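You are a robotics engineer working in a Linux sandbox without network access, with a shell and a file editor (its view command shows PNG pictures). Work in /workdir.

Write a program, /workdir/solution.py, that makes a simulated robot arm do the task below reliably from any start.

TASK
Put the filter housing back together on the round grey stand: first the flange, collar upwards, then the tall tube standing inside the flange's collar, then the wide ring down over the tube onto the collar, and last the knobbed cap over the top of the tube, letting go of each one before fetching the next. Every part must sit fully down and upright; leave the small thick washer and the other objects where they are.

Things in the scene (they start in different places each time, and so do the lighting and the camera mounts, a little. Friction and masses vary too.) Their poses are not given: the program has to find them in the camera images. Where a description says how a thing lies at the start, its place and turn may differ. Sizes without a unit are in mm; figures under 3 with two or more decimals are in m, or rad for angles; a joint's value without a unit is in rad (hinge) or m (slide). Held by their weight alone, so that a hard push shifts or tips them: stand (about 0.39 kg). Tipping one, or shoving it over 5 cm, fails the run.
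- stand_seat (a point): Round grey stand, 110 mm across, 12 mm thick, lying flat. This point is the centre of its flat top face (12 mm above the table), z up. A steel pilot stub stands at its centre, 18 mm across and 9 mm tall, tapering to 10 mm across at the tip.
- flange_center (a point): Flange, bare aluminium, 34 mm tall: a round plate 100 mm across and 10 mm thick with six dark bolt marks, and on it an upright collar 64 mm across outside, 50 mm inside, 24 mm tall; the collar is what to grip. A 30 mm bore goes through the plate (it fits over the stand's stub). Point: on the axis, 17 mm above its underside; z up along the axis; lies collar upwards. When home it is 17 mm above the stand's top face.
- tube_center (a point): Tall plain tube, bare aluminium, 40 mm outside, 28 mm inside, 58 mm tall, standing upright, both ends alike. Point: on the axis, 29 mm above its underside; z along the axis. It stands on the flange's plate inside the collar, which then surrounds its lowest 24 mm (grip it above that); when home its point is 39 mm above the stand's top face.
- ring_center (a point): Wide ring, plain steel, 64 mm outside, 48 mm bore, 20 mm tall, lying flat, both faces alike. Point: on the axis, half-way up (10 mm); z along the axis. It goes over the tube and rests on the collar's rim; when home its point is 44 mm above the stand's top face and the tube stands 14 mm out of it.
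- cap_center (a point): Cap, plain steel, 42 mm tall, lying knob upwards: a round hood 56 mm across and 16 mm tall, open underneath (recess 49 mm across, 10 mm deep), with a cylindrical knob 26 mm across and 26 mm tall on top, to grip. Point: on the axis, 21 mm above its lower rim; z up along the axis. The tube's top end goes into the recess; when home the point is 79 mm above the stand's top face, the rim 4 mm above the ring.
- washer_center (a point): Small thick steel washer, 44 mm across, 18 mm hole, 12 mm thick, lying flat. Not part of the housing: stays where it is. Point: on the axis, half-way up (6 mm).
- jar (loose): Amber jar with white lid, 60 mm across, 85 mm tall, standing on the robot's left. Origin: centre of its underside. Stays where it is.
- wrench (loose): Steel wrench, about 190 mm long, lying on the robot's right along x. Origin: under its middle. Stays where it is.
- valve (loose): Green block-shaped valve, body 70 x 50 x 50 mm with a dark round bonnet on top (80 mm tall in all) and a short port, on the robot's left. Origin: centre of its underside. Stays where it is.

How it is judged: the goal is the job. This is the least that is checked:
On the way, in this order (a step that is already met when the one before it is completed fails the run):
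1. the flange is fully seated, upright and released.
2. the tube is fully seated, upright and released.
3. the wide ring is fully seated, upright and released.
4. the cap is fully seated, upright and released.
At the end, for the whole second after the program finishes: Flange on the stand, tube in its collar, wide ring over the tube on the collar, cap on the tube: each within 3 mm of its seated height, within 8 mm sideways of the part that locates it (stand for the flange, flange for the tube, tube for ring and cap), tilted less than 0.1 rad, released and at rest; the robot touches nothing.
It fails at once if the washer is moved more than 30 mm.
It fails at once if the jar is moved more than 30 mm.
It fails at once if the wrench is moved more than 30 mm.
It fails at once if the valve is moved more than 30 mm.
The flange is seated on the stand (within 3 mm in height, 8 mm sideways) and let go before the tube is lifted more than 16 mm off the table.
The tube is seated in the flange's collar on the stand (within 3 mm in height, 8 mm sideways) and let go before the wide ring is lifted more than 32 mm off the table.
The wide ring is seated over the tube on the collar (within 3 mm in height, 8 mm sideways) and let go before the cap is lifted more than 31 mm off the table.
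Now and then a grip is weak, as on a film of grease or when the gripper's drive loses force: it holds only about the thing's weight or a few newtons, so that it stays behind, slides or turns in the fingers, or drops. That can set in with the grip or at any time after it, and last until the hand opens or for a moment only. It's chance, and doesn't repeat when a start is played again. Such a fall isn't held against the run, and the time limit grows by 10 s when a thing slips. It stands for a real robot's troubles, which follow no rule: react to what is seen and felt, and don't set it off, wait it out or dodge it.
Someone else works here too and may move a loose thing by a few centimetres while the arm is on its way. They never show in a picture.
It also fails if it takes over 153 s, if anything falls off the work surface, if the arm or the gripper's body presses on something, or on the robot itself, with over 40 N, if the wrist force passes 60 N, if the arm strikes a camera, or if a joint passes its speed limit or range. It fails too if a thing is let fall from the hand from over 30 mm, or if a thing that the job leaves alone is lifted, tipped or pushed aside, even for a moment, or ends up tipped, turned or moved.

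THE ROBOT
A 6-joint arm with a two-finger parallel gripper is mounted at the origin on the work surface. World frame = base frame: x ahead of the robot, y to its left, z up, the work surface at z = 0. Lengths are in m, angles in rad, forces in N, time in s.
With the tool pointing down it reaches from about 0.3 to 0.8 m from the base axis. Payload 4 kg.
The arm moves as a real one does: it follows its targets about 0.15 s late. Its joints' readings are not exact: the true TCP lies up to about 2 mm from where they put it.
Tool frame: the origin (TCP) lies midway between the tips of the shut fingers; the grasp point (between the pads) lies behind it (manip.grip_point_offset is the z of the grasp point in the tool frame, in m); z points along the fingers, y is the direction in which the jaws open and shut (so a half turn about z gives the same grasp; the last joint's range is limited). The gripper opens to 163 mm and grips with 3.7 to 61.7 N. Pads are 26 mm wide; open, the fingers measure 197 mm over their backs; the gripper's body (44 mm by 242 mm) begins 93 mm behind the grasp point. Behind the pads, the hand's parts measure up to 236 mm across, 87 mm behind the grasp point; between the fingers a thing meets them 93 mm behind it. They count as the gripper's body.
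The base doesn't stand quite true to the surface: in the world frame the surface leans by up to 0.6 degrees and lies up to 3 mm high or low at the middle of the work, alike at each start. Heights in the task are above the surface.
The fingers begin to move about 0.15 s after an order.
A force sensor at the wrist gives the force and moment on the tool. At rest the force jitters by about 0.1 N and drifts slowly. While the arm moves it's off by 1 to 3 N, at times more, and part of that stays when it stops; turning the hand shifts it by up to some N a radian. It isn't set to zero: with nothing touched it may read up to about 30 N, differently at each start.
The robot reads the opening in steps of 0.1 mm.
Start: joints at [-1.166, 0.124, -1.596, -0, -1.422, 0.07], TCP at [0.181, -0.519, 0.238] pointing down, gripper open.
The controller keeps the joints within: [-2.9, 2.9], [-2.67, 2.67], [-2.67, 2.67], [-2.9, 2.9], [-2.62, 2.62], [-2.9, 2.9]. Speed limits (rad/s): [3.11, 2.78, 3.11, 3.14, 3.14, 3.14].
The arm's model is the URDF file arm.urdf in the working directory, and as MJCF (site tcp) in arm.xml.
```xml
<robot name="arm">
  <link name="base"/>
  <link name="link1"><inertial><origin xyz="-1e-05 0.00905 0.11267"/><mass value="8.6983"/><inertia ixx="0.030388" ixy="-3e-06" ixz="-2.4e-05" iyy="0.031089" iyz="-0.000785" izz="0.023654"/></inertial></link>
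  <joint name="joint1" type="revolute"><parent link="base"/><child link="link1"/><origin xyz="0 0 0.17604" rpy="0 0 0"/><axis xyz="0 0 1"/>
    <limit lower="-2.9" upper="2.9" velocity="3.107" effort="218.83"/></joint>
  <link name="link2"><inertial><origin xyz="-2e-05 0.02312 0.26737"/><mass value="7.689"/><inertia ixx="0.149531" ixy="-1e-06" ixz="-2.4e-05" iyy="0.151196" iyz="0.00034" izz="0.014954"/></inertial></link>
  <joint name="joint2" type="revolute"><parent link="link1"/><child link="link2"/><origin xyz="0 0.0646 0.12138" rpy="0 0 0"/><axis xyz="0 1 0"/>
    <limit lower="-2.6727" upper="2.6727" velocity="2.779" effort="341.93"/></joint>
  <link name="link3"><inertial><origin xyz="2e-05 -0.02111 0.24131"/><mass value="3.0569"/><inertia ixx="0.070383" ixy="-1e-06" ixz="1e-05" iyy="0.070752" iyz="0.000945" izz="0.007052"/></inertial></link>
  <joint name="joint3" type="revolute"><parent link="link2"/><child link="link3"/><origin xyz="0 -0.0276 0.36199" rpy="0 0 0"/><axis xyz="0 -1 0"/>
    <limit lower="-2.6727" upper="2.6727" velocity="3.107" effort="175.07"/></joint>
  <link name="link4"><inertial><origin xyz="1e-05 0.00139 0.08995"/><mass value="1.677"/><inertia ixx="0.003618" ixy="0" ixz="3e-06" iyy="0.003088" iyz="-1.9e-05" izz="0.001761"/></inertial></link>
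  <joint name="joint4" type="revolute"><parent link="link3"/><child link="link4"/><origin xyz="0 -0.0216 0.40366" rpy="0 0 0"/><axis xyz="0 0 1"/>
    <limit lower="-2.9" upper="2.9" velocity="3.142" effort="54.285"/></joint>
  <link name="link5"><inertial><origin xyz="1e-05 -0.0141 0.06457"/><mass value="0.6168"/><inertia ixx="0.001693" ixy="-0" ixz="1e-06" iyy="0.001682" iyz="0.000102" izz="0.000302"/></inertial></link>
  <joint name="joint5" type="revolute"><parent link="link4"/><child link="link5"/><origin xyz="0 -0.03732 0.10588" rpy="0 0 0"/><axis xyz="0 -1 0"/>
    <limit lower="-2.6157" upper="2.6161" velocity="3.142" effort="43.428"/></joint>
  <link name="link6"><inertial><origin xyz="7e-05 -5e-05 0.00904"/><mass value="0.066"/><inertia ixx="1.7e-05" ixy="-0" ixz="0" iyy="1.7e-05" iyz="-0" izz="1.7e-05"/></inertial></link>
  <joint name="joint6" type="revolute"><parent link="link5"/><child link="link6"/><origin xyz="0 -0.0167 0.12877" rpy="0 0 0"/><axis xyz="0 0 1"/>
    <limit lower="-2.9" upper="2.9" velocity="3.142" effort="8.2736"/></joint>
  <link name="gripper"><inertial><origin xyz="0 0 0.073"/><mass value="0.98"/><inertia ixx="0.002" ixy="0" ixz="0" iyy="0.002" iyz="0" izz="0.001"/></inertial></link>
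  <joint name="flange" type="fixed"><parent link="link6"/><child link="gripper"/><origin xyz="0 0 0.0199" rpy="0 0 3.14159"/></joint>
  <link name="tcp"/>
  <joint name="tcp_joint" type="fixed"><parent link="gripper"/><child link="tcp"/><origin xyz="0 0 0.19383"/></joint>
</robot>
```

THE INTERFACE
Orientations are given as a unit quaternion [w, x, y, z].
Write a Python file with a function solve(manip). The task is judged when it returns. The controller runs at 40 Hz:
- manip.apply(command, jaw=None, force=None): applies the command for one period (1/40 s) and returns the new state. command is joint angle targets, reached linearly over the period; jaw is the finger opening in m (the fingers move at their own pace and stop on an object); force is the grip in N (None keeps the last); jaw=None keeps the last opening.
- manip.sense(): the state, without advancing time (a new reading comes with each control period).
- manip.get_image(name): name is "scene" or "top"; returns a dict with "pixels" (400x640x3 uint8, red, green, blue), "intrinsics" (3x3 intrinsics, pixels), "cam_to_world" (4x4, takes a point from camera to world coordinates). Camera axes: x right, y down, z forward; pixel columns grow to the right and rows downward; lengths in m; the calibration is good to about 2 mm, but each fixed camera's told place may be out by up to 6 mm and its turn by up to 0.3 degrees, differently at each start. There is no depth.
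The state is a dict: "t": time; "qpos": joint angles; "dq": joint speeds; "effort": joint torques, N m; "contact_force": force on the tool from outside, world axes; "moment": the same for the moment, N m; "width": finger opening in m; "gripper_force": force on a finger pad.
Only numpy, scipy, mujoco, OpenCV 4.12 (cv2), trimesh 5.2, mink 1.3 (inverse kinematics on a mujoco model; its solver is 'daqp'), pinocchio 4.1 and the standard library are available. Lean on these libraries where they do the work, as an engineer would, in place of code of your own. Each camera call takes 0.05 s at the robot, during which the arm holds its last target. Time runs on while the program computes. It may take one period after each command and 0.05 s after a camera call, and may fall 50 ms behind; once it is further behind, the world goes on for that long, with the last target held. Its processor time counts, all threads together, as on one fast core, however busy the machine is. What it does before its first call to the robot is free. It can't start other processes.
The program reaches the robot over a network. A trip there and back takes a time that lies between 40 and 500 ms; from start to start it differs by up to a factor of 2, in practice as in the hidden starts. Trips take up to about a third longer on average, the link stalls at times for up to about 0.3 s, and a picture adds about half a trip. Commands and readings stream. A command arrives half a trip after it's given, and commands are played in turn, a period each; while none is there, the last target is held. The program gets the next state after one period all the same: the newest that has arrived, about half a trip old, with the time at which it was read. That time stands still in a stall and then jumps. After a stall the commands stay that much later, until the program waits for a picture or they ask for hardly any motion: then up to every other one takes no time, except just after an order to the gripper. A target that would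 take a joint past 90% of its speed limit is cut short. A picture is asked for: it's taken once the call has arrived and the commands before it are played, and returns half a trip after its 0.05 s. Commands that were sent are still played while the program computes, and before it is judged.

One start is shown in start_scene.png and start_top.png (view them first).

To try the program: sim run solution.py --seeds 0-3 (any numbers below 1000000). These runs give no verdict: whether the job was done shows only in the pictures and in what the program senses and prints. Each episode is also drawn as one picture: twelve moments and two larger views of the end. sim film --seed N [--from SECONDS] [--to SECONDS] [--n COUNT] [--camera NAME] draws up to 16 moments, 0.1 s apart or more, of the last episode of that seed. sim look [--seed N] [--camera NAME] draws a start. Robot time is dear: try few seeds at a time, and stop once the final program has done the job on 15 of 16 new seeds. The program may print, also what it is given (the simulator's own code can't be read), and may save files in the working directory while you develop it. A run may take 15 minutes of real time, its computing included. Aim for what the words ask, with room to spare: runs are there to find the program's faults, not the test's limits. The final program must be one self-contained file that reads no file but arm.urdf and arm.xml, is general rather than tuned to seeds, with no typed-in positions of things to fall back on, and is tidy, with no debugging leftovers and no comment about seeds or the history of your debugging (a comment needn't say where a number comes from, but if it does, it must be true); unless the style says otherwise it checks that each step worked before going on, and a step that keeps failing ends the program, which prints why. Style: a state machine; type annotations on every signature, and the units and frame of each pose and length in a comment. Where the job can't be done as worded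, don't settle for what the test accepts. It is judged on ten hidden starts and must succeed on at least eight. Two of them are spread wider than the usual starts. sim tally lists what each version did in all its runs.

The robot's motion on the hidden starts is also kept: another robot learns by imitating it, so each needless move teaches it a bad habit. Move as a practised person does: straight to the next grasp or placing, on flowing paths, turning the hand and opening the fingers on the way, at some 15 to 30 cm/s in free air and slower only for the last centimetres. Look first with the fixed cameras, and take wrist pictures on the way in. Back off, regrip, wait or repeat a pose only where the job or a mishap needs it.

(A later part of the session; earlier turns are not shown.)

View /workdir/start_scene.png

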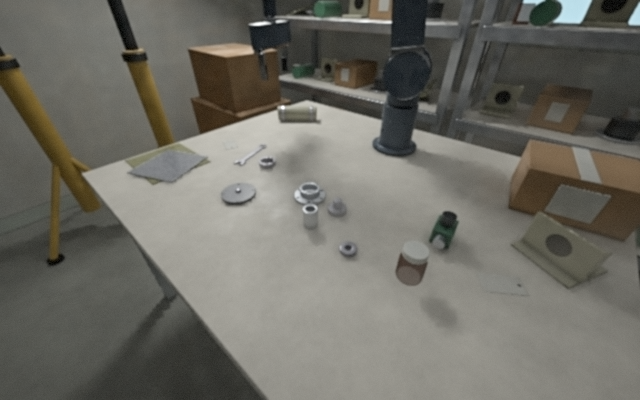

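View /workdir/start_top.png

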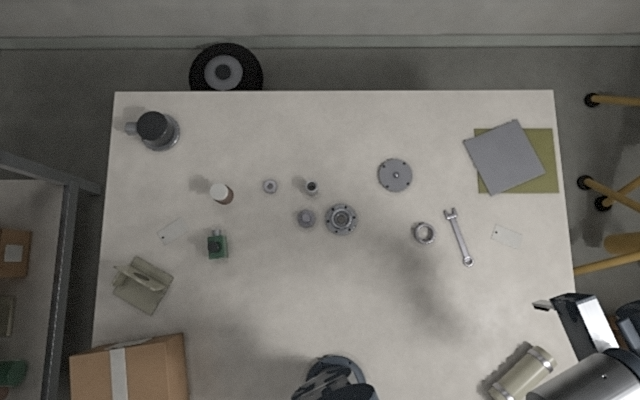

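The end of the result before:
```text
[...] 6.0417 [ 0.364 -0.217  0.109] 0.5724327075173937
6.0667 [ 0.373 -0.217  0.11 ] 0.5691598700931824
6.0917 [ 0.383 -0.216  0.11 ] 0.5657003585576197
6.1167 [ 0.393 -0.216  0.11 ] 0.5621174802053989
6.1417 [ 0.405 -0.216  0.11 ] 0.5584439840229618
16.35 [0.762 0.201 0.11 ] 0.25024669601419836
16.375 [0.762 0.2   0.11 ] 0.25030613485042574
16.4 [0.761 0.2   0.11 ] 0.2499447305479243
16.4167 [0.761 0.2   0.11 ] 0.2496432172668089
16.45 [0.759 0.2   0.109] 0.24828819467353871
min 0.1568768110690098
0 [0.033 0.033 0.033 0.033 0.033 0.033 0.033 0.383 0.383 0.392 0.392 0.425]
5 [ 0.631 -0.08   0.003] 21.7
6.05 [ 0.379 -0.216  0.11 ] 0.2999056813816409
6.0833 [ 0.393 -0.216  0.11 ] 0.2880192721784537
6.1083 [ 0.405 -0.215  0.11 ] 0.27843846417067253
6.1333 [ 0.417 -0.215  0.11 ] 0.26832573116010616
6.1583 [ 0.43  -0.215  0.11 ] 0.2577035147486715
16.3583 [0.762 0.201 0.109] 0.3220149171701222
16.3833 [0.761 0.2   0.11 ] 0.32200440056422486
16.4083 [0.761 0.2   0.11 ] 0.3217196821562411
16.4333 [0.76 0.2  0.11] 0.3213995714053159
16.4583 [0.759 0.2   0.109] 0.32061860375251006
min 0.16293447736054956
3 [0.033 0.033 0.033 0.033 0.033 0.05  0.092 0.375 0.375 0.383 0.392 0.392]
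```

```bash
cd /workdir; cat > solution.py <<'E'
"""Puts the filter housing together on its stand: flange, tube, wide ring, cap.

Units are m, rad, N and s; image coordinates are pixels (column, row). Every position is in the
TABLE frame unless a comment says otherwise: the base frame, tilted and raised a little so that the
work surface is z = 0. A part's position is the centre of its underside.

The parts are found by fitting rendered shapes to the two fixed cameras' pictures. The cameras'
poses are corrected during the job from the outline of the gripper's body. Each part is set down
by touch, and is seen to be in place before the next one is lifted.
"""
from __future__ import annotations

import enum
import itertools
from dataclasses import dataclass, field
from typing import Any, Callable, Iterable

import cv2
import mink
import mujoco
import numpy as np
from scipy.ndimage import uniform_filter1d
from scipy.optimize import least_squares
from scipy.spatial.transform import Rotation

cv2.setNumThreads(1)
Array = np.ndarray

# ---------------------------------------------------------------------------- the cell

PERIOD = 1 / 40  # s, one command
UP = np.array([0.0, 0.0, 1.0])
# The arm's mounting, measured by touching the surface with the shut fingers: in the base frame
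# the surface is z = SURFACE_HEIGHT + SURFACE_SLOPE . (x, y).
SURFACE_HEIGHT = 0.0064  # m
SURFACE_SLOPE = (-0.0039, -0.0079)  # m per m
TABLE_TO_BASE = np.eye(4)
TABLE_TO_BASE[:3, :3] = Rotation.from_rotvec([SURFACE_SLOPE[1], -SURFACE_SLOPE[0], 0]).as_matrix()
TABLE_TO_BASE[2, 3] = SURFACE_HEIGHT
BASE_TO_TABLE = np.linalg.inv(TABLE_TO_BASE)

# The searched part of the surface, as a grid of points (m).
MAP_STEP = 0.003
MAP = np.stack(np.meshgrid(np.arange(0.24, 0.82, MAP_STEP), np.arange(-0.52, 0.54, MAP_STEP), [0.0],
                           indexing="ij"), -1)[:, :, 0]

# The hand (m, tool frame).
BODY_BOX = ((-0.0211, 0.0211), (-0.120, 0.120), (-0.1925, -0.1114))  # its outline as pictures show it
BODY_CLEAR = 0.098  # from the fingertips to the lowest of the hand's wide parts
BODY_REACH = 0.121  # half the body's length
FINGER_HALF_WIDTH = 0.013
FINGER_THICKNESS = 0.017
WRIST_TO_TCP = 0.194  # from the point the moment is given about

GRIP_FORCE = 14.0  # N; light, so that a part that is blocked slides in the fingers
JAW_ROOM = 0.034  # m, opening beyond a part's width when coming to it
RELEASE_ROOM = 0.022  # m, the same when letting go
HOVER = 0.016  # m, gap above a part or the stack at which the last look is taken
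FREE_SPEED = 0.28  # m/s
NEAR_SPEED = 0.10  # m/s, with the fingers around a part
ACCELERATION = 0.9  # m/s^2
TURN_RATE = 1.3  # rad/s
MAX_TRIES = 5  # mishaps borne in any one step


@dataclass(frozen=True)
class Shape:
    """A body of revolution. Lengths in m, heights above its underside."""

    solids: tuple[tuple[float, float, float, float], ...]  # outer radius, bore radius, bottom, top
    marks: tuple[int, float] = (0, 0.0)  # number of dark marks on the lowest solid, and their radius

    @property
    def radius(self) -> float:
        """Largest radius (m)."""
        return max(solid[0] for solid in self.solids)

    @property
    def height(self) -> float:
        """Full height (m)."""
        return self.solids[-1][3]


SHAPES = {
    "stand": Shape(((0.055, 0, 0, 0.012), (0.007, 0, 0.012, 0.021)), (4, 0.046)),
    "flange": Shape(((0.050, 0.015, 0, 0.010), (0.032, 0.025, 0.010, 0.034)), (6, 0.042)),
    "tube": Shape(((0.020, 0.014, 0, 0.058),)),
    "ring": Shape(((0.032, 0.024, 0, 0.020),)),
    "cap": Shape(((0.028, 0, 0, 0.016), (0.013, 0, 0.016, 0.042))),
    "washer": Shape(((0.022, 0.009, 0, 0.012),)),
}


@dataclass(frozen=True)
class Step:
    """How one part is held and where it goes. Lengths in m."""

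    part: str
    onto: str  # the part that locates it sideways
    width: float  # diameter where it is gripped
    grip: float  # height of the fingertips above its underside
    seat: float  # height of its underside above the table when home
    entry: float  # the same when it begins to engage
    goes_inside: bool  # whether it enters the locating part, or goes over it


STEPS = (
    Step("flange", "stand", 0.064, 0.016, 0.012, 0.021, False),
    Step("tube", "flange", 0.040, 0.034, 0.022, 0.046, True),
    Step("ring", "tube", 0.064, 0.005, 0.046, 0.080, False),
    Step("cap", "tube", 0.026, 0.023, 0.070, 0.080, False),
)


class Failure(Exception):
    """The job cannot go on; the message says why."""


def heading(angle: float | Array) -> Array:
    """Level unit vectors at the given angles (rad) from x."""
    return np.stack([np.cos(angle), np.sin(angle), np.zeros_like(angle)], -1)


def flat_distance(a: Array, b: Array) -> Array:
    """Distance (m) between points, seen from above."""
    return np.linalg.norm((a - b)[..., :2], axis=-1)


def square_grid(reach: float, step: float) -> Array:
    """Level offsets (m) on a grid, out to `reach` in x and y."""
    ticks = np.arange(-round(reach / step), round(reach / step) + 1) * step
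    return np.stack(np.meshgrid(ticks, ticks, [0.0]), -1).reshape(-1, 3)


def box_corners(spans: Iterable[tuple[float, float]]) -> Array:
    """The eight corners of a box, from its spans along the three axes."""
    return np.array(list(itertools.product(*spans)))


def sample(image: Array, pixels: Array, method: int = cv2.INTER_LINEAR) -> Array:
    """An image's values at a 2-D array of pixel coordinates; zero outside it."""
    return cv2.remap(image, pixels.astype(np.float32), None, method)


# ---------------------------------------------------------------------------- the arm


@dataclass(frozen=True)
class Pose:
    """A pose of the hand, pointing down."""

    position: Array  # m, the TCP
    yaw: float  # rad, heading of the tool's x axis; the jaws close across it

    def rotation(self) -> Array:
        """Tool frame to table frame."""
        return Rotation.from_euler("ZX", [self.yaw, np.pi]).as_matrix()

    def at_height(self, z: float) -> Pose:
        """The same pose with the TCP at height z (m)."""
        return Pose(np.array([*self.position[:2], z]), self.yaw)


@dataclass(frozen=True)
class Posture:
    """Where the arm's parts are at one moment."""

    tcp: Array  # m
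    rotation: Array  # tool frame to table frame
    links: list[tuple[Array, Array, float]]  # capsules around the links: two ends and a radius (m)
    width: float  # m, finger opening

    def hand_points(self, points: Array) -> Array:
        """Points (m) of the tool frame in the table frame."""
        return self.tcp + points @ self.rotation.T


class Arm:
    """Streams hand poses to the robot and reads its senses."""

    # Capsules that cover the links: body, two ends (m, that body's frame), radius (m).
    CAPSULES = (("link2", (0, 0.05, 0), (0, 0.05, 0.362), 0.085),
                ("link3", (0, -0.02, 0), (0, -0.02, 0.36), 0.050),
                ("link4", (0, 0, -0.07), (0, 0, 0.04), 0.052),
                ("link5", (0, -0.01, 0), (0, 0.075, 0), 0.052),
                ("link6", (0, 0, -0.12), (0, 0, 0), 0.032))

    def __init__(self, manip: Any) -> None:
        self.manip = manip
        self.model = mujoco.MjModel.from_xml_path("arm.xml")
        self.data = mujoco.MjData(self.model)
        self.solver = mink.Configuration(self.model)
        self.task = mink.FrameTask("tcp", "site", position_cost=1.0, orientation_cost=1.0)
        self.limits = [mink.ConfigurationLimit(self.model)]
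        self.state = manip.sense()
        self.solver.update(self.state["qpos"])
        start = self.posture()
        self.target = Pose(start.tcp, float(np.arctan2(start.rotation[1, 0], start.rotation[0, 0])))

    def posture(self) -> Posture:
        """The arm as its newest joint readings put it."""
        self.data.qpos[:] = self.state["qpos"]
        mujoco.mj_kinematics(self.model, self.data)
        turn, shift = BASE_TO_TABLE[:3, :3], BASE_TO_TABLE[:3, 3]
        links = []
        for name, a, b, radius in self.CAPSULES:
            body = self.data.body(name)
            ends = (body.xpos + np.array([a, b]) @ body.xmat.reshape(3, 3).T) @ turn.T + shift
            links.append((ends[0], ends[1], radius))
        site = self.data.site("tcp")
        return Posture(turn @ site.xpos + shift, turn @ site.xmat.reshape(3, 3), links, self.state["width"])

    def send(self, pose: Pose, jaw: float | None = None) -> None:
        """Commands a pose, and a finger opening (m) if given, for one period."""
        goal = np.eye(4)
        goal[:3, :3], goal[:3, 3] = pose.rotation(), pose.position
        self.task.set_target(mink.SE3.from_matrix(TABLE_TO_BASE @ goal))
        for _ in range(2):
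            step = mink.solve_ik(self.solver, [self.task], 1.0, "daqp", damping=1e-6, limits=self.limits)
            self.solver.integrate_inplace(step, 1.0)
        self.target = pose
        self.state = self.manip.apply(self.solver.q, jaw=jaw, force=None if jaw is None else GRIP_FORCE)

    def wait(self, done: Callable[[], bool], patience: float) -> bool:
        """Holds still until `done`, for at most `patience` (s); says whether it came about."""
        for _ in range(round(patience / PERIOD)):
            if done():
                return True
            self.send(self.target)
        return done()

    def settle(self, within: float = 0.0005) -> None:
        """Waits for the TCP to come `within` (m) of its target."""
        self.wait(lambda: np.linalg.norm(self.posture().tcp - self.target.position) < within, 1.0)

    def wrench(self) -> Array:
        """Force (N) and moment (N m) at the wrist, with the sensor's offset still in them."""
        return np.concatenate([self.state["contact_force"], self.state["moment"]])

    def follow(self, path: Array, yaws: Array, speeds: Array | float, jaw: float | None = None,
               trouble: Callable[[], bool] | None = None) -> bool:
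        """Runs along closely spaced points (m) and yaws (rad), no faster than `speeds` (m/s).

        It starts and ends at rest. On `trouble` it brakes along the path and returns False.
        """
        steps = np.maximum(np.linalg.norm(np.diff(path, axis=0), axis=1), 1e-7)
        along = np.concatenate([[0], np.cumsum(steps)])
        bend = np.linalg.norm(np.gradient(np.gradient(path, along, axis=0), along, axis=0), axis=1)
        limit = np.minimum.reduce([np.broadcast_to(speeds, along.shape),
                                   np.sqrt(1.5 * ACCELERATION / (bend + 1e-6)),
                                   TURN_RATE / (np.abs(np.gradient(yaws, along)) + 1e-6)])
        limit[[0, -1]] = 0
        gain = 2 * ACCELERATION * along
        rising = np.minimum.accumulate(limit ** 2 - gain) + gain
        falling = np.minimum.accumulate((limit ** 2 + gain)[::-1])[::-1] - gain
        speed = np.sqrt(np.maximum(np.minimum(rising, falling), 1e-12))
        times = np.concatenate([[0], np.cumsum(2 * steps / (speed[1:] + speed[:-1]))])
        ticks = np.arange(-2, times[-1] / PERIOD + 3) * PERIOD
        plan = uniform_filter1d(np.interp(ticks, times, along), 5, mode="nearest")
        clock, rate, good = 0.0, 1.0, True
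        while clock < len(plan) - 1 and rate > 0:
            clock += rate
            here = np.interp(clock, np.arange(len(plan)), plan)
            *position, yaw = (np.interp(here, along, column) for column in (*path.T, yaws))
            self.send(Pose(np.array(position), float(yaw)), jaw)
            jaw = None
            good = good and not (trouble and trouble())
            rate -= 0 if good else 0.125
        return good

    def move(self, goal: Pose, speed: float, jaw: float | None = None,
             trouble: Callable[[], bool] | None = None) -> bool:
        """Goes straight to a pose, as `follow` does."""
        return self.follow(np.linspace(self.target.position, goal.position, 40),
                           np.linspace(self.target.yaw, goal.yaw, 40), speed, jaw, trouble)


# ---------------------------------------------------------------------------- the cameras


class Camera:
    """A fixed camera: its told pose, and the correction found for it."""

    def __init__(self, shot: dict[str, Any], smoothing: float, evening: float) -> None:
        self.intrinsics = shot["intrinsics"]
        self.told = BASE_TO_TABLE @ shot["cam_to_world"]  # camera frame to table frame
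        self.pose = self.told  # the same, corrected
        self.smoothing = smoothing  # pixels, blur against noise
        self.evening = evening  # how far strong contrasts are toned down

    @property
    def eye(self) -> Array:
        """Its place (m)."""
        return self.pose[:3, 3]

    def correct(self, change: Array) -> None:
        """Shifts the told pose by change[:3] (m) and turns it by the rotation vector change[3:]."""
        self.pose = self.told.copy()
        self.pose[:3, 3] += change[:3]
        self.pose[:3, :3] = Rotation.from_rotvec(change[3:]).as_matrix() @ self.told[:3, :3]

    def project(self, points: Array, told: bool = False) -> Array:
        """The pixels of points (m), by the corrected pose or the told one."""
        pose = self.told if told else self.pose
        rays = (points - pose[:3, 3]) @ (pose[:3, :3] @ self.intrinsics.T)
        return rays[..., :2] / rays[..., 2:]

    def scale(self, point: Array) -> float:
        """Pixels per metre at a point (m)."""
        return self.intrinsics[0, 0] / max((point - self.eye) @ self.pose[:3, 2], 0.05)

    def slope(self, point: Array) -> Array:
        """How a point's pixel changes with its position (2 x 3, pixels per m)."""
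        return (self.project(point + 1e-4 * np.eye(3)) - self.project(point)).T / 1e-4

    def sensitivity(self, point: Array) -> Array:
        """How a point's pixel changes with the six numbers of `correct` (2 x 6)."""
        slope = self.slope(point)
        return np.hstack([-slope, np.cross(slope, point - self.eye)])

    def outline(self, points: Array) -> Array:
        """The convex outline (whole pixels) of points (m)."""
        return cv2.convexHull(np.round(self.project(points)).astype(np.int32))


LENS_BLUR = 0.7  # pixels
DETAIL_SCALE = 1.2  # pixels; what is coarser, such as soft shadow, is left out of the fits
DETAIL_NOISE = 0.03  # noise in Picture.detail


def fine_detail(image: Array, blur: float) -> Array:
    """An image blurred by `blur` (pixels), less all that is coarser than DETAIL_SCALE."""
    image = cv2.GaussianBlur(image, (0, 0), blur)
    return image - cv2.GaussianBlur(image, (0, 0), DETAIL_SCALE)


class Picture:
    """One camera image, prepared for fitting, with the arm's posture in it."""

    def __init__(self, camera: Camera, rgb: Array, posture: Posture) -> None:
        self.camera, self.rgb, self.posture = camera, rgb, posture
        self.grey = cv2.transform(rgb.astype(np.float32), np.full((1, 3), 1 / 3))
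        detail = fine_detail(np.sqrt(self.grey), camera.smoothing)
        self.detail = detail / np.sqrt(1 + camera.evening * cv2.GaussianBlur(detail ** 2, (0, 0), 1.5))
        self.links = np.zeros(self.grey.shape, np.uint8)  # 1 where the arm's links may be
        for a, b, radius in posture.links:
            for point in np.linspace(a, b, 12):
                centre = tuple(np.clip(camera.project(point), -5000, 5000).astype(int))
                cv2.circle(self.links, centre, int(radius * camera.scale(point)) + 2, 1, -1)
        hand = np.zeros_like(self.links)
        half = posture.width / 2
        fingers = [((-FINGER_HALF_WIDTH, FINGER_HALF_WIDTH), (side * half, side * (half + FINGER_THICKNESS)),
                    (-0.11, 0)) for side in (-1, 1)]
        for spans in (BODY_BOX, *fingers):
            cv2.fillConvexPoly(hand, camera.outline(posture.hand_points(box_corners(spans))), 1)
        self.robot = self.links | cv2.dilate(hand, np.ones((5, 5), np.uint8))  # 1 where any of it may be


def body_edges(picture: Picture) -> list[tuple[Array, Array, Array]]:
    """Finds stretches of the gripper body's outline against a lighter background.

    For each: the point of the body (m), the outward normal in the image, and the pixel it is seen at.
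    """
    camera = picture.camera
    corners = picture.posture.hand_points(box_corners(BODY_BOX))
    pixels = camera.project(corners)
    hull = cv2.convexHull(pixels.astype(np.float32), returnPoints=False).ravel()
    stretches = []
    for a, b in zip(hull, np.roll(hull, -1)):
        side = pixels[b] - pixels[a]
        length = np.linalg.norm(side)
        normal = np.array([side[1], -side[0]]) / max(length, 1e-6)
        normal *= np.sign(normal @ (pixels[a] - pixels.mean(0)))
        points = corners[a] + np.outer(np.arange(2, length - 2) / length, corners[b] - corners[a])
        for piece in np.array_split(points, 1 + len(points) // 22):
            if len(piece) >= 6:
                piece = piece[sample(picture.links, camera.project(piece)[None], cv2.INTER_NEAREST)[0] == 0]
            if len(piece) >= 6:
                stretches.append((piece, normal))
    offsets = np.arange(-10, 10.01, 0.25)  # pixels along the normal
    rises = []
    for piece, normal in stretches:
        across = sample(picture.grey, camera.project(piece)[:, None] + np.outer(offsets, normal), cv2.INTER_CUBIC)
        rises.append(np.median(across[:, 4:] - across[:, :-4], axis=0))
    offsets = offsets[2:-2]
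    shifts = square_grid(6, 0.5)[:, :2]
    support = np.zeros(len(shifts))
    for (piece, normal), rise in zip(stretches, rises):
        support += len(piece) * np.interp(shifts @ normal, offsets, np.clip(rise, 0, 40))
    shift = shifts[np.argmax(support * (1 - 0.004 * (shifts ** 2).sum(1)))]
    found = []
    for (piece, normal), rise in zip(stretches, rises):
        near = np.flatnonzero(np.abs(offsets - shift @ normal) <= 1.5)
        k = near[np.argmax(rise[near])]
        if near[0] < k < near[-1] and rise[k] > 14:
            peak = offsets[k] + 0.125 * (rise[k + 1] - rise[k - 1]) / (2 * rise[k] - rise[k + 1] - rise[k - 1])
            found.append((piece.mean(0), normal, camera.project(piece.mean(0)) + peak * normal))
    return found


class Calibration:
    """Corrects both cameras' poses from the hand's outline and from parts that both of them see."""

    POSE_ERROR = 0.0035  # m and rad, expected error of a told pose

    def __init__(self, cameras: list[Camera]) -> None:
        self.cameras = cameras
        self.rows = [np.eye(12) / self.POSE_ERROR]  # linear equations in the corrections, of unit error
        self.values = [np.zeros(12)]

    def equations(self, camera: Camera, point: Array, pixel: Array) -> tuple[Array, Array]:
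        """The two equations which say that a point (m) is seen at a pixel."""
        rows = np.zeros((2, 2, 6))
        rows[:, self.cameras.index(camera)] = camera.sensitivity(point)
        return rows.reshape(2, 12), pixel - camera.project(point, told=True)

    def add_hand(self, picture: Picture, error: float) -> None:
        """Adds the hand's outline in a picture, good to `error` (pixels)."""
        for point, normal, pixel in body_edges(picture):
            rows, values = self.equations(picture.camera, point, pixel)
            self.rows.append(normal[None] @ rows / error)
            self.values.append(normal[None] @ values / error)

    def add_part(self, places: list[Array], error: float) -> None:
        """Adds a part on the table, at the place (m) each camera gives it, good to `error` (pixels)."""
        rows, values = zip(*(self.equations(camera, places[0], camera.project(place))
                             for camera, place in zip(self.cameras, places)))
        slide = np.vstack([camera.slope(places[0])[:, :2] for camera in self.cameras])
        unaffected = np.linalg.svd(slide)[0][:, 2:].T  # what sliding the part about cannot explain
        self.rows.append(unaffected @ np.vstack(rows) / error)
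        self.values.append(unaffected @ np.concatenate(values) / error)

    def update(self) -> None:
        """Solves for the corrections and applies them."""
        rows, values = np.vstack(self.rows), np.concatenate(self.values)
        start = np.linalg.lstsq(rows, values)[0]
        best = least_squares(lambda x: rows @ x - values, start, lambda x: rows.copy(), loss="soft_l1",
                             x_scale=self.POSE_ERROR, ftol=1e-4, max_nfev=15).x
        for camera, change in zip(self.cameras, best.reshape(2, 6)):
            camera.correct(change)


# ---------------------------------------------------------------------------- finding things


@dataclass(frozen=True)
class Column:
    """An upright cylinder that something takes up. Lengths in m."""

    base: Array
    radius: float
    top: float  # height above the table

    def points(self) -> Array:
        """Points (m) on its two rims."""
        rim = self.base + self.radius * heading(np.linspace(0, 2 * np.pi, 16, endpoint=False))
        return np.vstack([rim, rim + (self.top - self.base[2]) * UP])


def columns_of(shape: Shape, place: Array) -> list[Column]:
    """The room taken by a shape standing at a place (m)."""
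    return [Column(place + low * UP, outer, place[2] + high) for outer, _, low, high in shape.solids]


def render(camera: Camera, shape: Shape, place: Array) -> tuple[Array, Array, Array]:
    """Draws a shape at a place (m) as a set of shading patterns, since its lighting is unknown.

    Returns the pixels in and around it, the patterns' fine detail there (pixels x patterns), and
    which of the pixels are in it.
    """
    fine, margin, bevel = 3, 3, 0.001  # rays per pixel each way; pixels around it; m
    corners = camera.project(np.vstack([column.points() for column in columns_of(shape, place)]))
    low = np.floor(corners.min(0)).astype(int) - 2 * margin
    size = np.ceil(corners.max(0)).astype(int) + 2 * margin + 1 - low
    u, v = np.meshgrid(*(start + (np.arange(count * fine) + 0.5) / fine - 0.5 for start, count in zip(low, size)))
    rays = np.dstack([u, v, np.ones_like(u)]) @ (camera.pose[:3, :3] @ np.linalg.inv(camera.intrinsics)).T
    eye = camera.eye - place
    # At height z above the underside, a ray is at x + iy = foot + lean * z from the axis.
    lean = (rays[..., 0] + 1j * rays[..., 1]) / rays[..., 2]
    foot = (eye[0] + 1j * eye[1] - lean * eye[2]).astype(np.complex64)
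    lean = lean.astype(np.complex64)
    a, b, c = np.abs(lean) ** 2 + 1e-9, (foot * lean.conj()).real, np.abs(foot) ** 2
    height = np.zeros(u.shape, np.float32)
    face = np.zeros(u.shape, np.int8)
    curved = [False]
    for outer, bore, bottom, top in shape.solids:
        radius = np.abs(foot + lean * top)
        hits = [(np.float32(top), (radius < outer) & (radius >= bore), False)]
        for wall, side in ((outer, 1), (bore, -1)):
            if wall:
                room = b * b - a * (c - wall ** 2)
                z = (side * np.sqrt(np.maximum(room, 0)) - b) / a
                hits.append((z, (room > 0) & (z > bottom) & (z < top), True))
        for z, hit, is_wall in hits:
            hit &= z > height
            height, face[hit] = np.where(hit, z, height), len(curved)
            curved.append(is_wall)
    spot = foot + lean * height
    radius = np.abs(spot)
    around = spot / (radius + 1e-9)
    face[(face == 0) & (radius < shape.solids[0][1])] = len(curved)  # the floor of the bore
    curved.append(False)
    solid = face > 0
    regions = [(face == k, [1] if is_wall else []) for k, is_wall in enumerate(curved) if k]
    regions += [(solid & (np.hypot(radius - rim, height - top) < bevel), [1])
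                for outer, bore, _, top in shape.solids for rim in (outer, bore) if rim]
    regions.append((~solid * np.exp(-np.abs(radius - shape.radius) / 0.006), []))  # shade at its foot
    count, circle = shape.marks
    if count:
        regions.append(((face == 1) * np.exp(-0.5 * ((radius - circle) / 0.0025) ** 2), range(count, 25, count)))
    patterns = [solid]
    for region, orders in regions:
        patterns.append(region)
        for order in orders:
            wave = region * around ** order * (0.6 if order == 1 else 1.0)
            patterns += [wave.real, wave.imag]
    patterns = np.dstack([cv2.resize(pattern.astype(np.float32), size, interpolation=cv2.INTER_AREA)
                          for pattern in patterns])
    inside = patterns[..., 0] > 0.5
    disc = cv2.getStructuringElement(cv2.MORPH_ELLIPSE, (2 * margin + 1, 2 * margin + 1))
    window = cv2.dilate(inside.astype(np.uint8), disc) > 0
    detail = fine_detail(patterns, float(np.hypot(LENS_BLUR, camera.smoothing)))
    return np.argwhere(window)[:, ::-1] + low, detail[window][:, 1:], inside[window]


class Template:
    """A shape's look in one picture, to be tried at small offsets from the place it was drawn at."""

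    def __init__(self, picture: Picture, shape: Shape, place: Array, others: Iterable[Column]) -> None:
        self.picture, self.place = picture, place
        camera = picture.camera
        self.middle = place + shape.height / 2 * UP
        self.pixels, self.patterns, self.inside = render(camera, shape, place)
        hidden = np.zeros_like(picture.robot)
        reach = np.linalg.norm(self.middle - camera.eye)
        for column in others:
            in_front = np.linalg.norm(column.base + (column.top - column.base[2]) / 2 * UP - camera.eye) < reach
            if in_front and column.top > place[2] + 0.001:
                cv2.fillConvexPoly(hidden, camera.outline(column.points()), 1)
        self.hidden = cv2.dilate(hidden, np.ones((3, 3), np.uint8)) | picture.robot
        self.detail = np.where(self.hidden, np.float32(0), picture.detail)

    def shifts(self, offsets: Array) -> Array:
        """The moves in the image (pixels) that go with offsets (m)."""
        camera = self.picture.camera
        return camera.project(self.middle + offsets) - camera.project(self.middle)

    def in_view(self, offset: Array) -> Array:
        """Which of its pixels nothing hides, at an offset (m)."""
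        return sample(self.hidden, (self.pixels + self.shifts(offset))[None], cv2.INTER_NEAREST)[0] == 0

    def scores(self, offsets: Array, use: Array | slice = slice(None)) -> Array:
        """The share of the picture's detail in the pixels `use` that the shape explains, at offsets (m)."""
        patterns = self.patterns[use].astype(float)
        gram = patterns.T @ patterns + 0.02 * np.eye(patterns.shape[1])
        basis = np.linalg.solve(np.linalg.cholesky(gram), patterns.T).astype(np.float32)
        pixels = self.pixels[use].astype(np.float32) + self.shifts(offsets).astype(np.float32)[:, None]
        seen = sample(self.detail, pixels, cv2.INTER_CUBIC if len(offsets) < 200 else cv2.INTER_LINEAR)
        return ((seen @ basis.T) ** 2).sum(1) / ((seen ** 2).sum(1) + len(patterns) * DETAIL_NOISE ** 2)


@dataclass(frozen=True)
class Match:
    """Where a shape was found."""

    place: Array  # m
    score: float  # 0 to 1, the share of the detail there that it explains
    views: int  # number of pictures that show enough of it


def fit(pictures: Iterable[Picture], shape: Shape, guess: Array, offsets: Array,
        others: Iterable[Column] = ()) -> Match:
    """Finds a shape at one of the `offsets` (m) from a guess (m), and refines that on the level."""
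    templates = [Template(picture, shape, guess, others) for picture in pictures]
    best = offsets[np.argmax(sum(template.scores(offsets) for template in templates))]
    if np.linalg.norm(best) > 0.015:
        return fit(pictures, shape, guess + best, square_grid(0.004, 0.002), others)
    usable = [(template, use) for template in templates
              if (use := template.in_view(best))[template.inside].mean() > 0.4]
    if not usable:
        return Match(guess, 0.0, 0)
    for grid in (square_grid(0.003, 0.001), square_grid(0.0008, 0.0002)):
        scores = np.mean([template.scores(best + grid, use) for template, use in usable], axis=0)
        best = best + grid[np.argmax(scores)]
    return Match(guess + best, float(scores.max()), len(usable))


def peaks(votes: Array, count: int) -> list[Array]:
    """The places (m) of the highest local maxima of a map."""
    rows, cols = np.nonzero((votes == cv2.dilate(votes, np.ones((9, 9), np.uint8))) & (votes > 0))
    order = np.argsort(-votes[rows, cols])[:count]
    return list(MAP[rows[order], cols[order]])


def free_map(columns: Iterable[Column], gap: float) -> Array:
    """1 on the map where a point is further than `gap` (m) from all the columns, else 0."""
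    free = np.ones(MAP.shape[:2], np.uint8)
    for column in columns:
        row, col = np.round((column.base - MAP[0, 0])[:2] / MAP_STEP).astype(int)
        cv2.circle(free, (col, row), max(int((column.radius + gap) / MAP_STEP), 1), 0, -1)
    return free


def rim_votes(top: Picture, shape: Shape) -> Array:
    """A map of how well the edges in an overhead picture follow the rims of a shape standing there."""
    votes = np.zeros(MAP.shape[:2], np.float32)
    for outer, bore, _, height in shape.solids:
        pixels = top.camera.project(MAP + height * UP)
        level = cv2.GaussianBlur(np.log(sample(top.grey, pixels) + 20), (0, 0), 0.4)
        edge = (cv2.Scharr(level, -1, 0, 1) + 1j * cv2.Scharr(level, -1, 1, 0)) / 32
        edge = edge ** 2 / ((np.abs(edge) + 1e-6) * (np.abs(edge) + 0.03)) * (sample(top.robot, pixels) == 0)
        ticks = np.arange(-int(outer / MAP_STEP) - 2, int(outer / MAP_STEP) + 3) * MAP_STEP
        spoke = ticks[:, None] + 1j * ticks
        rims = sum(np.maximum(0, 1 - np.abs(np.abs(spoke) - rim) / MAP_STEP) for rim in (outer, bore) if rim > 0.008)
        kernel = rims * np.exp(2j * np.angle(spoke))
        votes += cv2.filter2D(edge.real, -1, kernel.real) + cv2.filter2D(edge.imag, -1, kernel.imag)
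    return votes


def mark_strength(top: Picture, shape: Shape, place: Array) -> float:
    """How plainly an overhead picture shows a shape's dark marks at a place (m): 0 to about 0.7."""
    count, circle = shape.marks
    if not count:
        return 0.0
    ring = place + shape.solids[0][3] * UP + circle * heading(np.linspace(0, 2 * np.pi, 120, endpoint=False))
    pixels = top.camera.project(ring)[None]
    dark = np.log((sample(cv2.dilate(top.grey, np.ones((3, 3), np.uint8)), pixels) + 20) / (sample(top.grey, pixels) + 20))
    return float(np.sort(dark.reshape(count, -1), axis=0)[1].max() - np.median(dark))


def search(top: Picture, scene: Picture, shape: Shape, others: list[Column], slack: float) -> list[Match]:
    """Looks all over the table for an upright shape; gives the best match as each camera sees it.

    `slack` (m) is how far the cameras may disagree.
    """
    options = []
    for guess in peaks(rim_votes(top, shape) * free_map(others, 0.6 * shape.radius), 5):
        above = fit([top], shape, guess, square_grid(0.008, 0.002), others)
        if not options or above.score > 0.5 * options[0][1].score:
            aside = fit([scene], shape, above.place, square_grid(slack, 0.003), others)
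            merit = above.score + (aside.score if aside.views else above.score)
            options.append((merit + 2 * mark_strength(top, shape, above.place), above, aside))
    if not options:
        return [Match(np.zeros(3), 0.0, 0)] * 2
    return list(max(options, key=lambda option: option[0])[1:])


def coloured_thing(picture: Picture, channel: int, size: float, height: float) -> Array | None:
    """The place (m) of a thing about `size` (m) across whose colour, around `height` (m), is mostly
    red (channel 0) or green (1); None if there is none."""
    colour = cv2.GaussianBlur(sample(picture.rgb, picture.camera.project(MAP + height * UP)).astype(np.float32),
                              (0, 0), 1.0) + 8
    tint = np.log(colour[..., channel] / colour[..., 1 - channel])
    tinted = (tint - np.median(tint[::4, ::4]) > 0.12).astype(np.uint8)
    _, _, stats, centres = cv2.connectedComponentsWithStats(tinted)
    misfit = np.abs(np.log(stats[:, cv2.CC_STAT_AREA] * (MAP_STEP / size) ** 2))
    left, upper, wide, tall = stats[:, :4].T
    misfit[(left == 0) | (upper == 0) | (left + wide == MAP.shape[1]) | (upper + tall == MAP.shape[0])] = np.inf
    k = np.argmin(misfit)
    return MAP[0, 0] + MAP_STEP * np.array([centres[k, 1], centres[k, 0], 0]) if misfit[k] < 1.3 else None


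def find_wrench(top: Picture, others: list[Column]) -> list[Column]:
    """The room taken by the wrench: the one long thin streak in an overhead picture."""
    level = np.log(sample(top.grey, top.camera.project(MAP)) + 20)
    block = np.ones((9, 9), np.uint8)
    streak = cv2.morphologyEx(level, cv2.MORPH_CLOSE, block) - cv2.morphologyEx(level, cv2.MORPH_OPEN, block)
    streak = cv2.blur(np.minimum(streak, 0.3), (3, 3)) * free_map(others, 0.012)
    half, best = 0.085, (0.0, np.zeros(3), 0.0)
    reach = round(half / MAP_STEP)
    for angle in np.radians(np.arange(-60, 61, 7.5)):
        line = np.zeros((2 * reach + 1, 2 * reach + 1), np.float32)
        end = np.round(reach * heading(angle)[1::-1]).astype(int)
        cv2.line(line, reach - end, reach + end, 1)
        votes = cv2.filter2D(streak, -1, line / line.sum(), borderType=cv2.BORDER_CONSTANT)
        if votes.max() > best[0]:
            best = (votes.max(), peaks(votes, 1)[0], angle)
    return [Column(best[1] + along * heading(best[2]), 0.018, 0.010) for along in np.linspace(-half, half, 9)]


# ---------------------------------------------------------------------------- planning


def hand_gap(places: Array, yaws: Array, width: float, obstacles: list[Column], headroom: float) -> Array:
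    """The sideways gap (m) between the hand and the obstacles, for each TCP place (m) and yaw (rad).

    The fingers are `width` (m) apart. What passes over an obstacle by `headroom` (m) is clear of it.
    """
    bases = np.array([column.base for column in obstacles])
    radii, tops = np.array([(column.radius, column.top) for column in obstacles]).T
    apart = bases[None] - places[:, None]
    x = np.abs((apart * heading(yaws)[:, None]).sum(-1))
    y = np.abs((apart * heading(yaws + np.pi / 2)[:, None]).sum(-1))
    gap = np.full(x.shape, np.inf)
    for half_x, half_y, above in ((FINGER_HALF_WIDTH, width / 2 + FINGER_THICKNESS, 0.0),
                                  (BODY_BOX[0][1], BODY_REACH, BODY_CLEAR)):
        beside = np.hypot(np.maximum(x - half_x, 0), np.maximum(y - half_y, 0)) - radii
        gap = np.minimum(gap, np.where(places[:, 2:] + above < tops + headroom, beside, np.inf))
    return gap.min(1)


def choose_yaw(place: Array, width: float, obstacles: list[Column], eye: Array, now: float) -> float:
    """The yaw (rad) for the TCP at a place (m), with the fingers `width` (m) apart.

    It keeps them clear of obstacles, leaves the camera at `eye` (m) a view between them, and turns
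    the hand little from `now` (rad).
    """
    yaws = np.arctan2(place[1], place[0]) + np.radians(np.arange(-135, 136, 5))
    gap = hand_gap(np.tile(place, (len(yaws), 1)), yaws, width, obstacles, 0.005)
    sight = np.arctan2(*(eye - place)[1::-1])
    blocking = np.maximum(np.abs(np.sin(yaws - sight)) - 0.35, 0)
    cost = (np.maximum(0.022 - gap, 0) / 0.007) ** 2 + 3 * blocking ** 2 + 0.25 * np.abs(yaws - now)
    return float(yaws[np.argmin(cost)])


def plan_arc(start: Pose, rise: float, goal: Pose, width: float, load: tuple[float, float],
             obstacles: list[Column]) -> tuple[Array, Array, Array]:
    """The lowest arc to `goal` that clears the obstacles, after going straight up by `rise` (m).

    `width` (m) is the finger opening; `load` is the radius of what is held and how far it hangs below
    the TCP (m). Returns points (m), yaws (rad) and speed limits (m/s).
    """
    first, last = start.position + rise * UP, goal.position
    t = np.linspace(0, 1, 120)[:, None]
    yaws = start.yaw + (goal.yaw - start.yaw) * (3 * t ** 2 - 2 * t ** 3)[:, 0]
    span = float(flat_distance(first, last))
    bow = min(0.015 + 0.12 * span, 0.4 * span + 0.002)
    for extra in np.arange(0, 0.2, 0.01):
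        level = max(first[2], last[2]) + bow + extra
        leave, arrive = np.array([*first[:2], level]), np.array([*last[:2], level])
        if not rise and not extra and first[2] > last[2] + bow:
            leave, arrive = first + (last - first) * [0.3, 0.3, 0.1], last + 0.6 * (first - last)[2] * UP
        arc = (1 - t) ** 3 * first + 3 * (1 - t) ** 2 * t * leave + 3 * (1 - t) * t ** 2 * arrive + t ** 3 * last
        gap = hand_gap(arc, yaws, width, obstacles, 0.012)
        for column in obstacles:
            low = arc[:, 2] - load[1] < column.top + 0.012
            gap[low] = np.minimum(gap[low], flat_distance(arc[low], column.base) - column.radius - load[0])
        wanted = np.minimum(0.015, np.minimum(gap[0] - 0.002 + 0.3 * flat_distance(arc, first),
                                              gap[-1] - 0.002 + 0.3 * flat_distance(arc, last)))
        if (gap >= wanted).all():
            break
    lift = np.linspace(start.position, first, int(rise / 0.002), endpoint=False)
    return (np.vstack([lift, arc]), np.concatenate([np.full(len(lift), start.yaw), yaws]),
            np.concatenate([np.linspace(NEAR_SPEED, 2 * NEAR_SPEED, len(lift)), np.full(len(arc), FREE_SPEED)]))


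# ---------------------------------------------------------------------------- the job


class State(enum.Enum):
    """What the robot does next."""

    SURVEY = enum.auto()  # find everything on the table
    APPROACH = enum.auto()  # go above the part and see that it is still there
    GRASP = enum.auto()  # go down, close the fingers, check the grip and the stack
    CARRY = enum.auto()  # bring the part above the stack
    AIM = enum.auto()  # see how the part hangs and that the stack is still there
    INSERT = enum.auto()  # lower it until it touches
    RELEASE = enum.auto()  # let go
    RECOVER = enum.auto()  # clear the view and find the part anew
    FINISH = enum.auto()  # lift off and see that the last part is home
    DONE = enum.auto()


@dataclass
class Thing:
    """What is known of one of the SHAPES."""

    place: Array  # m
    pictures: list[Picture] = field(default_factory=list)  # pictures that show it at that place


class Job:
    """The state machine. Each state is a method that acts, checks, and returns the next state."""

    SEEN = 0.38  # score from which a match is believed

    def __init__(self, manip: Any) -> None:
        self.manip = manip
        self.arm = Arm(manip)
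        shots = [manip.get_image(name) for name in ("top", "scene")]
        self.cameras = {"top": Camera(shots[0], 0.3, 0.0), "scene": Camera(shots[1], 0.5, 13.0)}
        self.calibration = Calibration(list(self.cameras.values()))
        self.first_look = [Picture(camera, shot["pixels"], self.arm.posture())
                           for camera, shot in zip(self.cameras.values(), shots)]
        self.things: dict[str, Thing] = {}
        self.clutter: list[Column] = []  # the jar, the valve and the wrench
        self.index = 0  # of the step in hand
        self.mishaps = [0] * len(STEPS)
        self.held = np.zeros(3)  # m, tool frame: the centre of the held part's underside
        self.aim_off = np.zeros(3)  # m, correction to the stack's place that was learned by touch

    @property
    def step(self) -> Step:
        """The step in hand."""
        return STEPS[self.index]

    def run(self) -> None:
        """Runs the states until the job is done."""
        actions = {State.SURVEY: self.survey, State.APPROACH: self.approach, State.GRASP: self.grasp,
                   State.CARRY: self.carry, State.AIM: self.aim, State.INSERT: self.insert,
                   State.RELEASE: self.release, State.RECOVER: self.recover, State.FINISH: self.finish}
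        state = State.SURVEY
        while state is not State.DONE:
            state = actions[state]()

    def mishap(self, what: str, then: State) -> State:
        """Notes that something went wrong and gives the state to go on with, unless it keeps going wrong."""
        print(f"{self.arm.state['t']:.1f} s, {self.step.part}: {what}")
        self.mishaps[self.index] += 1
        if self.mishaps[self.index] > MAX_TRIES:
            raise Failure(f"the {self.step.part} keeps going wrong; last: {what}")
        return then

    # ---- looking

    def look(self, name: str) -> Picture:
        """Takes a picture."""
        rgb = self.manip.get_image(name)["pixels"]
        self.arm.state = self.manip.sense()
        return Picture(self.cameras[name], rgb, self.arm.posture())

    def obstacles(self, *but: str) -> list[Column]:
        """The room taken by everything but the named things."""
        return self.clutter + [column for name, thing in self.things.items() if name not in but
                               for column in columns_of(SHAPES[name], thing.place)]

    def stack(self) -> list[str]:
        """The stand and the parts that are home, from the bottom up."""
        return ["stand"] + [step.part for step in STEPS[:self.index]]

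    def refit(self, name: str) -> None:
        """Measures a thing again in its pictures, with the cameras as they are now known."""
        thing = self.things[name]
        if thing.pictures:
            match = fit(thing.pictures, SHAPES[name], thing.place, square_grid(0.012, 0.002), self.obstacles(name))
            if match.score > self.SEEN:
                thing.place = match.place

    def track(self, name: str, picture: Picture, others: list[Column]) -> Match:
        """Looks for a thing where it was; if it has been moved, gives its new place close by."""
        shape, place = SHAPES[name], self.things[name].place
        here = fit([picture], shape, place, square_grid(0.002, 0.002), others)
        offsets = square_grid(0.060, 0.004)
        for column in self.obstacles(name, *(self.stack() if name in self.stack() else ())):
            offsets = offsets[flat_distance(place + offsets, column.base) > 0.7 * (column.radius + shape.radius)]
        near = fit([picture], shape, place, np.vstack([np.zeros(3), offsets]), others)
        if flat_distance(near.place, place) > 0.005 and near.score > max(self.SEEN, here.score + 0.08):
            return near
        return Match(place, here.score, here.views)

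    def seen_home(self, step: Step, pictures: list[Picture]) -> bool:
        """Checks in pictures that a part is on the stack, and sharpens what is known of its place."""
        thing, shape = self.things[step.part], SHAPES[step.part]
        match = fit(pictures, shape, thing.place, square_grid(0.004, 0.002), self.obstacles(step.part))
        if match.score > self.SEEN:
            thing.place = (thing.place + match.place) / 2
        return True

    # ---- moving

    def travel(self, goal: Pose, rise: float, jaw: float) -> None:
        """Takes the empty hand to a pose, first straight up by `rise` (m), opening to `jaw` (m)."""
        width = max(jaw, self.arm.state["width"])
        self.arm.follow(*plan_arc(self.arm.target, rise, goal, width, (0.0, 0.0), self.obstacles()), jaw=jaw)

    def way_out(self) -> float:
        """How far (m) the hand must go straight up to be clear of what is between the fingers."""
        tcp = self.arm.target.position
        tops = [column.top for column in self.obstacles() if flat_distance(column.base, tcp) < 0.04]
        return max(max(tops, default=0.0) + 0.006 - tcp[2], 0.0)

    def lost(self) -> bool:
        """Whether the part has gone from between the fingers."""
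        return self.arm.state["width"] < self.step.width - 0.006

    def held_place(self, pose: Pose) -> Array:
        """The held part's place (m) with the hand at a pose."""
        return pose.position + pose.rotation() @ self.held

    def over_stack(self, yaw: float, height: float) -> Pose:
        """The pose that holds the part over its seat, with its underside at `height` (m)."""
        place = np.array([*(self.things[self.step.onto].place + self.aim_off)[:2], height])
        return Pose(place - self.held_place(Pose(np.zeros(3), yaw)), yaw)

    # ---- the states

    def survey(self) -> State:
        """Finds everything, and brings the two cameras into agreement."""
        top, scene = self.first_look
        for place, radius, height in ((coloured_thing(top, 1, 0.055, 0.040), 0.052, 0.080),
                                      (coloured_thing(scene, 0, 0.070, 0.030), 0.036, 0.085)):
            if place is not None:
                self.clutter.append(Column(place, radius, height))
        for name, shape in SHAPES.items():
            above, aside = search(top, scene, shape, self.obstacles(), 0.009 if self.things else 0.021)
            if max(above.score, aside.score) < self.SEEN:
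                raise Failure(f"the {name} is not to be seen")
            self.things[name] = Thing(above.place, [top, scene])
            if min(above.score, aside.score) > self.SEEN:
                self.calibration.add_part([above.place, aside.place], 0.15 if shape.marks[0] else 0.4)
                self.calibration.update()
        self.clutter += find_wrench(top, self.obstacles())
        return State.APPROACH

    def approach(self) -> State:
        """Goes above the part, and follows it if someone has moved it meanwhile."""
        step, thing, eye = self.step, self.things[self.step.part], self.cameras["scene"].eye
        jaw, others = step.width + JAW_ROOM, self.obstacles(step.part)
        yaw = choose_yaw(thing.place + step.grip * UP, jaw, others, eye, self.arm.target.yaw)
        self.travel(Pose(thing.place + (SHAPES[step.part].height + HOVER) * UP, yaw), self.way_out(), jaw)
        picture = self.look("scene")
        if not self.index:
            self.calibration.add_hand(picture, 0.8)
            self.calibration.update()
        self.refit(step.part)
        match = self.track(step.part, picture, others)
        if match.views and match.score < self.SEEN:
            return self.mishap("it is no longer where it was", State.RECOVER)
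        if flat_distance(match.place, thing.place) > 0.005:
            thing.place, thing.pictures = match.place, [picture]
            print(f"{self.arm.state['t']:.1f} s, {step.part}: it has been moved")
        return State.GRASP

    def grasp(self) -> State:
        """Grips the part. While the fingers close, the cameras look at the hand and the stack."""
        step, thing, arm = self.step, self.things[self.step.part], self.arm
        jaw, grip = step.width + JAW_ROOM, thing.place + step.grip * UP
        goal = Pose(grip, choose_yaw(grip, jaw, self.obstacles(step.part), self.cameras["scene"].eye, arm.target.yaw))
        if flat_distance(grip, arm.target.position) < 0.008:
            goal = Pose(grip, arm.target.yaw)
        t = np.linspace(0, 1, 60)[:, None]
        start = arm.target.position
        sideways = np.minimum(t / np.clip(0.35 + 10 * flat_distance(start, grip), 0, 0.7), 1)
        sideways = 3 * sideways ** 2 - 2 * sideways ** 3
        down = t ** (1 + 60 * flat_distance(start, grip))
        path = start + (grip - start) * np.hstack([sideways, sideways, down])
        unloaded = arm.wrench()[2]
        if not arm.follow(path, arm.target.yaw + (goal.yaw - arm.target.yaw) * sideways[:, 0], NEAR_SPEED,
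                          trouble=lambda: arm.wrench()[2] - unloaded > 10):
            return self.mishap("the fingers met something on the way down", State.RECOVER)
        arm.send(goal, jaw=0.0)
        arm.settle(0.002)
        pictures = [self.look("top"), self.look("scene")]
        for picture in pictures:
            self.calibration.add_hand(picture, 0.4)
        self.calibration.update()
        self.refit(step.part)
        if self.index and not self.seen_home(STEPS[self.index - 1], pictures):
            self.index -= 1
            return self.mishap("it is not on the stack", State.RECOVER)
        if not self.index:
            self.refit("stand")
        firm = arm.wait(lambda: arm.state["gripper_force"] > 0.7 * GRIP_FORCE or self.lost(), 0.8)
        if abs(arm.state["width"] - step.width) > 0.003:
            return self.mishap(f"the fingers closed to {arm.state['width'] * 1000:.0f} mm", State.RECOVER)
        along = float(np.clip((thing.place - grip) @ heading(goal.yaw), -0.010, 0.010))
        self.held, self.aim_off = np.array([along, 0.0, step.grip]), np.zeros(3)
        return State.CARRY

    def carry(self) -> State:
        """Brings the part above the stack, feeling for a slip."""
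        step, arm = self.step, self.arm
        seat = self.over_stack(arm.target.yaw, step.seat).position
        yaw = choose_yaw(seat, step.width + RELEASE_ROOM, self.obstacles(step.part, *self.stack()),
                         self.cameras["scene"].eye, arm.target.yaw)
        arc = plan_arc(arm.target, 0.010, self.over_stack(yaw, step.entry + HOVER), step.width,
                       (SHAPES[step.part].radius, self.held[2]), self.obstacles(step.part))
        if not arm.follow(*arc, trouble=self.lost):
            return self.mishap("it slipped out of the fingers", State.RECOVER)
        return State.AIM

    def aim(self) -> State:
        """Looks at the held part and at the stack under it."""
        step, arm = self.step, self.arm
        picture = self.look("scene")
        if self.lost():
            return self.mishap("it slipped out of the fingers", State.RECOVER)
        place = picture.posture.hand_points(self.held)
        base = self.stack()[:2][-1]
        others = self.obstacles(step.part, base) + columns_of(SHAPES[step.part], place)
        match = self.track(base, picture, others)
        shift = match.place - self.things[base].place
        for name in self.stack():
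            self.things[name].place = self.things[name].place + shift
        return State.INSERT

    def insert(self) -> State:
        """Lowers the part until it touches: slowly where it engages and where it should seat."""
        step, arm = self.step, self.arm
        goal = self.over_stack(arm.target.yaw, step.seat)
        arm.move(goal.at_height(arm.target.position[2]), NEAR_SPEED) if flat_distance(goal.position, arm.target.position) > 0.001 else None
        unloaded = arm.wrench()
        seat, entry = goal.position[2], goal.position[2] + step.entry - step.seat  # TCP heights
        speed, touched = 0.0, False
        for _ in range(round(8 / PERIOD)):
            z, real = arm.target.position[2], arm.posture().tcp[2]
            load = arm.wrench() - unloaded
            touched = load[2] > 4.0
            if touched or self.lost() or real < seat - 0.004:
                break
            wanted = np.interp(z, [seat, seat + 0.001, seat + 0.007, entry - 0.003, entry - 0.002, entry + 0.002, entry + 0.010],
                               [0.004, 0.006, 0.05, 0.05, 0.012, 0.012, 0.05])
            speed = min(wanted, speed + 0.5 * ACCELERATION * PERIOD)
            floor = min(real - 0.004, max(entry - 0.003, seat)) if real > entry - 0.001 else max(min(seat, real) - 0.0015, seat - 0.005)
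            arm.send(goal.at_height(min(z, max(z - speed * PERIOD, floor))))
        if self.lost():
            return self.mishap("it slipped out of the fingers", State.RECOVER)
        if not touched or real < seat + 0.004:
            arm.target = goal.at_height(real)
            return State.RELEASE
        raise Failure(f"blocked {real - seat} {load}")

    def release(self) -> State:
        """Opens the fingers and goes on to the next step."""
        step, arm = self.step, self.arm
        place = self.held_place(arm.target)
        self.things[step.part] = Thing(np.array([*place[:2], step.seat]))
        arm.send(arm.target, jaw=step.width + RELEASE_ROOM)
        if not arm.wait(lambda: arm.state["width"] > step.width + 0.002, 2.0):
            raise Failure("the fingers do not open")
        if step is STEPS[-1]:
            return State.FINISH
        self.index += 1
        return State.APPROACH

    def recover(self) -> State:
        raise Failure("recover")

    def finish(self) -> State:
        """Lifts the hand off and checks the last part."""
        self.arm.move(self.arm.target.at_height(self.arm.target.position[2] + self.way_out() + 0.04), 2 * NEAR_SPEED)
        if not self.seen_home(self.step, [self.look("scene")]):
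            return self.mishap("it is not on the stack", State.RECOVER)
        return State.DONE


def solve(manip: Any) -> None:
    """Does the job, or prints why it cannot."""
    try:
        Job(manip).run()
        print("The housing is together.")
    except Failure as failure:
        print(f"Stopped: {failure}")
E
cat > off.py <<'E'
# offline survey check on stored start pictures
import solution as S, numpy as np, pickle, glob, time, cv2, sys
np.set_printoptions(precision=3,suppress=True,linewidth=170)
class Fake:
    def __init__(s,D): s.D=dict(D[:2])
    def sense(s): return dict(t=0,qpos=np.array([-1.166,.124,-1.596,0,-1.422,.07]),width=.163)
    def get_image(s,n): return s.D[n]
if __name__=='__main__':
  R=pickle.load(open('data/R.pkl','rb')); ims=[]; of=S.search
  def sr(*a):
      r=of(*a); L.append('%2d %2d'%(100*r[0].score,100*r[1].score)); return r
  S.search=sr
  for i,f in enumerate(sorted(glob.glob('data/g_*.pkl'))):
    L=[];j=S.Job(Fake(pickle.load(open(f,'rb')))); t=time.process_time(); j.survey(); t=time.process_time()-t
    e=[np.linalg.norm((j.things[n].place-R[i][n][4])[:2])*1e3 for n in R[i]] if i<len(R) else []
    print(i,'%.2f'%t,np.round(e),len(j.clutter),'|'.join(L))
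    im=j.first_look[0].rgb.copy()
    for c in j.obstacles(): cv2.polylines(im,[j.cameras['top'].outline(c.points())],True,(255,0,0))
    ims.append(im[120:310,170:500])
  ims+=[0*ims[0]]*2
  cv2.imwrite('pics/z.png',np.vstack([np.hstack(ims[5*r:5*r+5]) for r in range(8)])[:,:,::-1])
E
export OPENBLAS_NUM_THREADS=1; python off.py
```

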